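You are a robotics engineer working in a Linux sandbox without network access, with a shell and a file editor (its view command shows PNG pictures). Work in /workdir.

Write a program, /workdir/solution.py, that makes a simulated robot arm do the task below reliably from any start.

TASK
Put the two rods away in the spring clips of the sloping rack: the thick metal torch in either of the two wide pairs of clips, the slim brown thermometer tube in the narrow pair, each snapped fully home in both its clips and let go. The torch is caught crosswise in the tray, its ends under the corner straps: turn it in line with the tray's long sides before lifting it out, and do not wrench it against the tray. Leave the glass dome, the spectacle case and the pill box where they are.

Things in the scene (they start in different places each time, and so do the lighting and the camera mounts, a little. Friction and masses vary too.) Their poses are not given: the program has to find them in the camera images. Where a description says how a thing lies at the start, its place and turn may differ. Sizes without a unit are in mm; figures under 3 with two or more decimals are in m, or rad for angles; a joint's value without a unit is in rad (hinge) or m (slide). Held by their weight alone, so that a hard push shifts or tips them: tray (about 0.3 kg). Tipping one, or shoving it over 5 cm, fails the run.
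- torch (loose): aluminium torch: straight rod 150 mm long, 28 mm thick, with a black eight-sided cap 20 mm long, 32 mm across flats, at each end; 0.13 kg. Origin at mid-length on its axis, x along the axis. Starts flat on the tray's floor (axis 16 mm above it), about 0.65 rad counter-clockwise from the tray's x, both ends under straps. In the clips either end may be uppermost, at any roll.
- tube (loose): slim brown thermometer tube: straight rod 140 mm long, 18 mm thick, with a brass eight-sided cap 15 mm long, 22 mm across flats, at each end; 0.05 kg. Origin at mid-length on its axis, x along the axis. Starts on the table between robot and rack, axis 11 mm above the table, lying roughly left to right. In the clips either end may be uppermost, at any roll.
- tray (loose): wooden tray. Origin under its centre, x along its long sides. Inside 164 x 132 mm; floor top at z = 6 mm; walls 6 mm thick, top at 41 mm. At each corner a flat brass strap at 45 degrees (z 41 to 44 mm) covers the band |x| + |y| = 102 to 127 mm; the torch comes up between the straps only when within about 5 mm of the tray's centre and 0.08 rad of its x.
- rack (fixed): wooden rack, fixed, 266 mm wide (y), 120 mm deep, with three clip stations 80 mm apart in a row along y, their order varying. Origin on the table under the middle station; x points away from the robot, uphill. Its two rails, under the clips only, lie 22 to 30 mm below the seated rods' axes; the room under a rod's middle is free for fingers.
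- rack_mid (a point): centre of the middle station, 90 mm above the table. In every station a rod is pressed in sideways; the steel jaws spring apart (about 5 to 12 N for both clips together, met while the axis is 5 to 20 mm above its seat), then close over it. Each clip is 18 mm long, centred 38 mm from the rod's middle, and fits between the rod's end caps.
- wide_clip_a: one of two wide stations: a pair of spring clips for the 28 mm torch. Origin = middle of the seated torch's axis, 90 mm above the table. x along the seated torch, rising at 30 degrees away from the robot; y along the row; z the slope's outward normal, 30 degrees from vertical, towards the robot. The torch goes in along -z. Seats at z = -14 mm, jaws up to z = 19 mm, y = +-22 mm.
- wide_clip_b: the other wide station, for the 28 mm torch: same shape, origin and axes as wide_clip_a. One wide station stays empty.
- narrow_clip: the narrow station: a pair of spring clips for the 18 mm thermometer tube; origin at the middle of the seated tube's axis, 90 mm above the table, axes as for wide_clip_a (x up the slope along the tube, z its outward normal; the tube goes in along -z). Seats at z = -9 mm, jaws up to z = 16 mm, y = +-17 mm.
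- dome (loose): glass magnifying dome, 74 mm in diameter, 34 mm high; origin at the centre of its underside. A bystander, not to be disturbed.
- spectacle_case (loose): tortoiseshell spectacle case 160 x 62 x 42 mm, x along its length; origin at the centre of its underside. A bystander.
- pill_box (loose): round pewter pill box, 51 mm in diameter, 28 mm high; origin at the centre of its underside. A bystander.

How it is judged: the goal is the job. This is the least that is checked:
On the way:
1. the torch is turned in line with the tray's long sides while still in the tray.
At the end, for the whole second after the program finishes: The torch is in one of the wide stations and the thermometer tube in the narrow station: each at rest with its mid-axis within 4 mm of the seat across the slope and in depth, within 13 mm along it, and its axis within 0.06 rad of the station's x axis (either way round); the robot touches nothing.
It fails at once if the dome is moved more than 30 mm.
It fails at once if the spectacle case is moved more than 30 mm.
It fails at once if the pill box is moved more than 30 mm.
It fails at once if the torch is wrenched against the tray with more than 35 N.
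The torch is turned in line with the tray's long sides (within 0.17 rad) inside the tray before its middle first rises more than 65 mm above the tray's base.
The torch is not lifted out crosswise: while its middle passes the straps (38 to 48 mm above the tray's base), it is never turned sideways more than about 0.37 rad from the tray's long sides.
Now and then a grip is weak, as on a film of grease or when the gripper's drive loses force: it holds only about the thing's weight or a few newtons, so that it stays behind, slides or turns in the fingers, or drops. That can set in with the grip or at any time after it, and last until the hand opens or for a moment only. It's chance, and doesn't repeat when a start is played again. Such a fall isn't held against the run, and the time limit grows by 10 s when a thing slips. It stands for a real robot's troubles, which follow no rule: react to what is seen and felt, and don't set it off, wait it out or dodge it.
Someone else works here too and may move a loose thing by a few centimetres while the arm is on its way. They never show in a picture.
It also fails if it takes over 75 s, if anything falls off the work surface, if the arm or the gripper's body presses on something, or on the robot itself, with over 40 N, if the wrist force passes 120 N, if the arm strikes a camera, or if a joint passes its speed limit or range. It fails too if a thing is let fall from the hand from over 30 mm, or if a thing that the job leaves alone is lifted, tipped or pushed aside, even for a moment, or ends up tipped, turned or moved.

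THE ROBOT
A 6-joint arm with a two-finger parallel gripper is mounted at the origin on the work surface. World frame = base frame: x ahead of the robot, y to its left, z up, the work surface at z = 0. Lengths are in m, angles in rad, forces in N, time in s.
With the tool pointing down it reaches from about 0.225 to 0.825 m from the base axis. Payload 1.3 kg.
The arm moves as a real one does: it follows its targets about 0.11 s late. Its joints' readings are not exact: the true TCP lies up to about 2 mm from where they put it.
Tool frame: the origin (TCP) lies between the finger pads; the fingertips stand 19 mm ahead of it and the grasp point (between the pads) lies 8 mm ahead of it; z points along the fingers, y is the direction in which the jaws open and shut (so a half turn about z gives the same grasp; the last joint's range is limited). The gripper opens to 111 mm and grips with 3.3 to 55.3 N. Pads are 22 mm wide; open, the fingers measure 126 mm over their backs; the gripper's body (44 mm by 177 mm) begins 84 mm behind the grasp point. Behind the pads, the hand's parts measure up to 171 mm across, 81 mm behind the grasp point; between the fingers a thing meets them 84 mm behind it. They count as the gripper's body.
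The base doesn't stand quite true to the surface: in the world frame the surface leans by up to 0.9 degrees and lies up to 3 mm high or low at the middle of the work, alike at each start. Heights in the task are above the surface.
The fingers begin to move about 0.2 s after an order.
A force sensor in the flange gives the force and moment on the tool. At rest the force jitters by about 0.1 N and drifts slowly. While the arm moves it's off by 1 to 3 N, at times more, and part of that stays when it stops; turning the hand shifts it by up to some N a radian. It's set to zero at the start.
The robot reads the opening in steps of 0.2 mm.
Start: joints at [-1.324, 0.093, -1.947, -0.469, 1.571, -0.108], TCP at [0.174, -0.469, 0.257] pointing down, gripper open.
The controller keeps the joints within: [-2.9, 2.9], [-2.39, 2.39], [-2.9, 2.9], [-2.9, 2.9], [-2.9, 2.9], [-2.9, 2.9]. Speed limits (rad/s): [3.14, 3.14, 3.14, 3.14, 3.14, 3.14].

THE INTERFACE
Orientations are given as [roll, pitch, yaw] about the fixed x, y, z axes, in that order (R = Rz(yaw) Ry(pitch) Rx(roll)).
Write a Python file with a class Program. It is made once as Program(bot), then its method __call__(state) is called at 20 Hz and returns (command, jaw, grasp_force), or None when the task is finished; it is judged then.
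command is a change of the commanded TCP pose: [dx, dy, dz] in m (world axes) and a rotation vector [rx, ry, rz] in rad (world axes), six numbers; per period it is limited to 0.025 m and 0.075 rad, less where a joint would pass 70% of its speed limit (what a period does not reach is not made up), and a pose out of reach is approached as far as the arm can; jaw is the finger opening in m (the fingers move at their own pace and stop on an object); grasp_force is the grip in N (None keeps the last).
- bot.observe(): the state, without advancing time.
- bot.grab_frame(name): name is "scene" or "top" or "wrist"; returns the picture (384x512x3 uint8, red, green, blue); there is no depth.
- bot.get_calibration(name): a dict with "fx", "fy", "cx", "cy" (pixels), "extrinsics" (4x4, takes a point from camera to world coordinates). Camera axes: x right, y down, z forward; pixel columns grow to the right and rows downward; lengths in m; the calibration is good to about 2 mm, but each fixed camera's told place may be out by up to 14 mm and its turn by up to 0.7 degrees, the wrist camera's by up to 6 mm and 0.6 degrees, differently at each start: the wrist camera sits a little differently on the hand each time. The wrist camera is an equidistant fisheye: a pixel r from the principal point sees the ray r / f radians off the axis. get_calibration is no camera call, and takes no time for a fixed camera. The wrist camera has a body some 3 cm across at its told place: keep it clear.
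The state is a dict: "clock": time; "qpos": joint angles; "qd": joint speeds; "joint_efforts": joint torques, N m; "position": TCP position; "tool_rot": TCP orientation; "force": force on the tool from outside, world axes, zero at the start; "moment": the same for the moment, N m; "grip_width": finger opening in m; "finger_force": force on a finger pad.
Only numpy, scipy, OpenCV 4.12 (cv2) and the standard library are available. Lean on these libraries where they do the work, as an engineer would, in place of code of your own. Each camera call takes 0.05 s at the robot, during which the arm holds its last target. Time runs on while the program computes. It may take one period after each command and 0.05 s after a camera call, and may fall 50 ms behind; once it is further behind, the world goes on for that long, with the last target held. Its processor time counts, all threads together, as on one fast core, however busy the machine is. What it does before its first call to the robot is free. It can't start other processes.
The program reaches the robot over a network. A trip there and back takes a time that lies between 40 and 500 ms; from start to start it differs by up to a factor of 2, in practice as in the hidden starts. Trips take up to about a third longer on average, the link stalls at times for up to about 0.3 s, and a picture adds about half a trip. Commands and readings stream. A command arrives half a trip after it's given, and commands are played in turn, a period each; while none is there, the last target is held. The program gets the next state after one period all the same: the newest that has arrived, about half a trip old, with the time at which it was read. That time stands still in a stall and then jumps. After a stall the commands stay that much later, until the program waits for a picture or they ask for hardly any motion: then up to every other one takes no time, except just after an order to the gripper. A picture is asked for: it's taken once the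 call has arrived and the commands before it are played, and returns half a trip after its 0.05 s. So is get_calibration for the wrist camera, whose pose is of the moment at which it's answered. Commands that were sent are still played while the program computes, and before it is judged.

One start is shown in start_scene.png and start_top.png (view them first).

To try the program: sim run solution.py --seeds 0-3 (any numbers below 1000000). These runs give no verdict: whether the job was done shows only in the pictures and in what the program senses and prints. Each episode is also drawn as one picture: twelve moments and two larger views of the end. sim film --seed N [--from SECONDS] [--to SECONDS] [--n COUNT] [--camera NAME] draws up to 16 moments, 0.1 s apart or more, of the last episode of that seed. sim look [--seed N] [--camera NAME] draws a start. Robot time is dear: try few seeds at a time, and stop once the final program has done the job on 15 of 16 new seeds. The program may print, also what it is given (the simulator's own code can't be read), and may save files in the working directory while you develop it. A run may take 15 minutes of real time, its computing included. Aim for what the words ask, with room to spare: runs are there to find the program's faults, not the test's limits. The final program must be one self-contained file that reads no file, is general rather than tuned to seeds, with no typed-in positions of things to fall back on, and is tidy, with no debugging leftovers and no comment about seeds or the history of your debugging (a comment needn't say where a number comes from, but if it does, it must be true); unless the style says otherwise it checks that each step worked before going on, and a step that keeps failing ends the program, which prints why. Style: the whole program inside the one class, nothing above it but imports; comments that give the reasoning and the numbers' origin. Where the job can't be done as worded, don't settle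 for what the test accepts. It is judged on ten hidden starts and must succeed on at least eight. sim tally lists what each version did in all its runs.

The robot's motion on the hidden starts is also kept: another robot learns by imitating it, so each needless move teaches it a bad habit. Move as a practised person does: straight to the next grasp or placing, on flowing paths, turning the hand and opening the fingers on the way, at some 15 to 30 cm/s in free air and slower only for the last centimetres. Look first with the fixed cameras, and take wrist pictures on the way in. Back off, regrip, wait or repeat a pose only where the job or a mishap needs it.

View /workdir/start_scene.png

View /workdir/start_top.png

```bash
cd /workdir; ls -la; sim --help; sim run --help; sim look --help; sim film --help; nproc; python3 -c "import sys,scipy,numpy,cv2;print(sys.version,scipy.__version__,numpy.__version__,cv2.__version__)"
```

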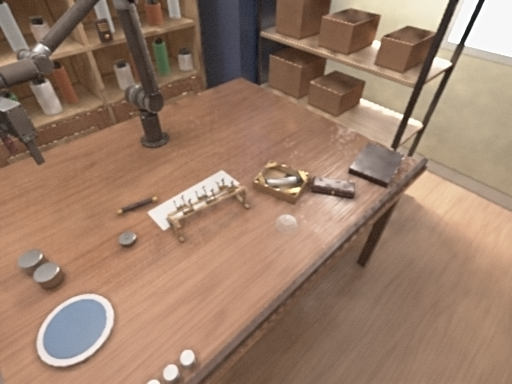

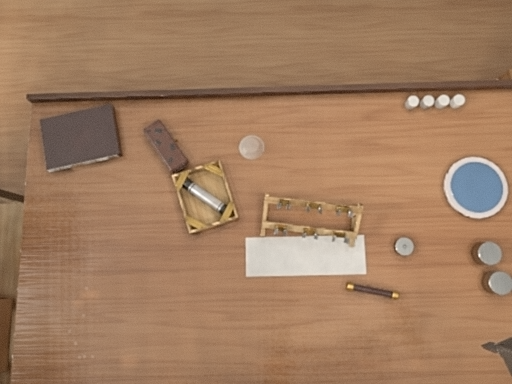

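```text
total 548
drwxr-xr-x  3 agent agent   4096 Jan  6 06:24 .
drwxr-xr-x 23 root  root    4096 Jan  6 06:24 ..
drwxr-xr-x  2 agent agent   4096 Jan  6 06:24 pics
-rw-r--r--  1 agent agent 282661 Jan  1  1970 start_scene.png
-rw-r--r--  1 agent agent 259582 Jan  1  1970 start_top.png
usage: sim [-h] {run,look,film,tally} ...

positional arguments:
  {run,look,film,tally}

options:
  -h, --help            show this help message and exit
usage: sim run [-h] [--seeds SEEDS] [--film] program

positional arguments:
  program

options:
  -h, --help     show this help message and exit
  --seeds SEEDS
  --film
usage: sim look [-h] [--seed SEED] [--camera CAMERA]

options:
  -h, --help       show this help message and exit
  --seed SEED
  --camera CAMERA
usage: sim film [-h] [--seed SEED] [--from START] [--to STOP] [--n N]
                [--camera CAMERA]

options:
  -h, --help       show this help message and exit
  --seed SEED
  --from START
  --to STOP
  --n N
  --camera CAMERA
4
3.13.15 (main, Aug  5 2026, 12:25:43) [GCC 15.3.0] 1.16.1 2.3.5 4.12.0
```

```bash
cd /workdir; for s in 0 1 2 3; do sim look --seed $s; done; sim look --seed 0 --camera wrist; ls pics; sim tally
```

```text
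picture: /workdir/pics/look_1.png
picture: /workdir/pics/look_2.png
picture: /workdir/pics/look_3.png
picture: /workdir/pics/look_4.png
picture: /workdir/pics/look_5.png
look_1.png
look_2.png
look_3.png
look_4.png
look_5.png
no runs yet
```

View /workdir/pics/look_1.png

View /workdir/pics/look_2.png

View /workdir/pics/look_5.png

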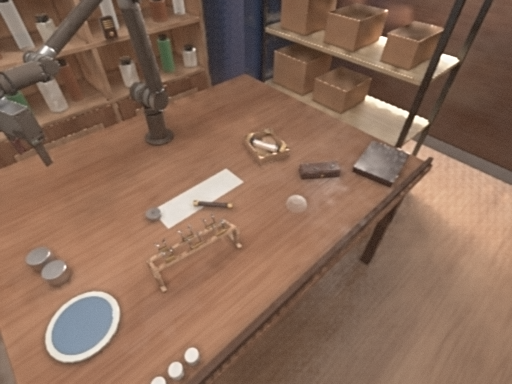

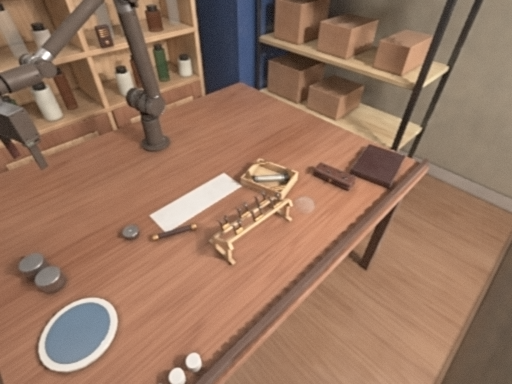

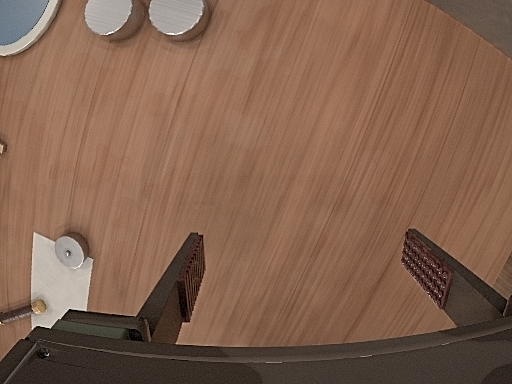

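```bash
mkdir -p /workdir/dev/data; cd /workdir; cat > dev/cap.py <<'E'
import numpy as np, pickle, os, glob
class Program:
    def __init__(s, bot):
        s.bot=bot
        st=bot.observe(); print(st)
        d={'state':st}
        for c in ('top','scene','wrist'):
            d[c]=(bot.grab_frame(c),bot.get_calibration(c)); print(c,d[c][1], bot.observe()['clock'])
        n=len(glob.glob('/workdir/dev/data/start_*.pkl'))
        pickle.dump(d,open('/workdir/dev/data/start_%d_%d.pkl'%(n,os.getpid()),'wb'))
    def __call__(s,state):
        return None
E
time sim run dev/cap.py --seeds 0-1; ls dev/data pics
```

```text
seed 0: ran (2.06 s)
  peaks (forces smoothed over 0.04 s; joint_speed as a share of its limit): {'wrist_N': 0.59, 'joint_speed': 0.01}
  printed:
    {'clock': 0.0, 'qpos': array([-1.31933939,  0.10437109, -1.94825518, -0.45876229,  1.57617993,
           -0.10765087]), 'qd': array([ 0.00280518, -0.01408415,  0.02448539, -0.03424483,  0.00557282,
           -0.00133819]), 'joint_efforts': array([-1.16405561e-01, -1.06405579e+01,  1.15231375e+01, -1.86782034e+00,
           -5.31770617e-03,  3.06824746e-03]), 'position': array([ 0.17627142, -0.46590787,  0.2496498 ]), 'tool_rot': array([-3.13376139,  0.02235566, -1.21166307]), 'force': array([0., 0., 0.]), 'moment': array([-7.59758902e-05, -1.06900505e-03,  6.46652271e-04]), 'finger_force': 0.0, 'grip_width': 0.1111}
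    top {'fx': 416.2045379607299, 'fy': 416.2045379607299, 'cx': 255.58095127740052, 'cy': 190.41879315717603, 'extrinsics': array([[-0.01295027, -0.98231197,  0.18680335,  0.40059612],
           [-0.99985692,  0.01475471,  0.00827238,  0.02099895],
           [-0.01088228, -0.1866695 , -0.9823625 ,  1.20770272],
           [ 0.        ,  0.        ,  0.        ,  1.        ]])} 0.1667
    scene {'fx': 297.813519675872, 'fy': 297.813519675872, 'cx': 254.10561274115156, 'cy': 189.55884895881425, 'extrinsics': array([[ 0.68146062,  0.51909105, -0.515903  ,  1.13757212],
           [ 0.73166448, -0.46714736,  0.49642766, -0.47506597],
           [ 0.01668843, -0.7157638 , -0.69814302,  0.8199302 ],
           [ 0.        ,  0.        ,  0.        ,  1.        ]])} 0.375
    wrist {'fx': 332.77493645798603, 'fy': 332.77493645798603, 'cx': 259.7055152970527, 'cy': 192.7071539085521, 'extrinsics': array([[-0.93640552, -0.33908616, -0.09036197,  0.22266312],
           [-0.35086917,  0.9003233 ,  0.25750493, -0.52772933],
           [-0.00596137,  0.27283427, -0.96204258,  0.39425521],
           [ 0.        ,  0.        ,  0.        ,  1.        ]])} 0.7083
seed 1: ran (1.87 s)
  peaks (forces smoothed over 0.04 s; joint_speed as a share of its limit): {'wrist_N': 0.59, 'joint_speed': 0.01}
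  printed:
    {'clock': 0.0, 'qpos': array([-1.31931745,  0.10439119, -1.94828577, -0.45878413,  1.57618613,
           -0.10759284]), 'qd': array([ 0.00140035, -0.01309384,  0.02478502, -0.03348389,  0.00948202,
            0.00043438]), 'joint_efforts': array([-1.14748593e-01, -1.06505776e+01,  1.15269192e+01, -1.86668560e+00,
            3.12583254e-03,  7.12736519e-03]), 'position': array([ 0.17628145, -0.46589814,  0.24962936]), 'tool_rot': array([-3.13375342,  0.02238415, -1.21169911]), 'force': array([0., 0., 0.]), 'moment': array([0.01239038, 0.00825977, 0.00466883]), 'finger_force': 0.0, 'grip_width': 0.1111}
    top {'fx': 416.2045379607299, 'fy': 416.2045379607299, 'cx': 255.58095127740052, 'cy': 190.41879315717603, 'extrinsics': array([[-0.019446  , -0.98046857,  0.19571214,  0.37309744],
           [-0.999572  ,  0.02334425,  0.01763115,  0.03441659],
           [-0.02185554, -0.19528552, -0.98050288,  1.22238691],
           [ 0.        ,  0.        ,  0.        ,  1.        ]])} 0.1333
    scene {'fx': 297.813519675872, 'fy': 297.813519675872, 'cx': 254.10561274115156, 'cy': 189.55884895881425, 'extrinsics': array([[ 0.69432828,  0.49713965, -0.52034643,  1.14413544],
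           [ 0.71925901, -0.45528935,  0.52476479, -0.49359435],
           [ 0.0239732 , -0.73862289, -0.67369245,  0.77371324],
           [ 0.        ,  0.        ,  0.        ,  1.        ]])} 0.2833
    wrist {'fx': 332.77493645798603, 'fy': 332.77493645798603, 'cx': 259.7055152970527, 'cy': 192.7071539085521, 'extrinsics': array([[-0.93642512, -0.33900878, -0.09044914,  0.22263331],
           [-0.35081829,  0.90033158,  0.25754528, -0.52775119],
           [-0.0058759 ,  0.27290308, -0.96202359,  0.39421604],
           [ 0.        ,  0.        ,  0.        ,  1.        ]])} 0.5333
2 run
dev/data:
start_0_1137.pkl
start_1_1136.pkl

pics:
look_1.png
look_2.png
look_3.png
look_4.png
look_5.png

real	0m3.654s
user	0m0.035s
sys	0m0.000s
```

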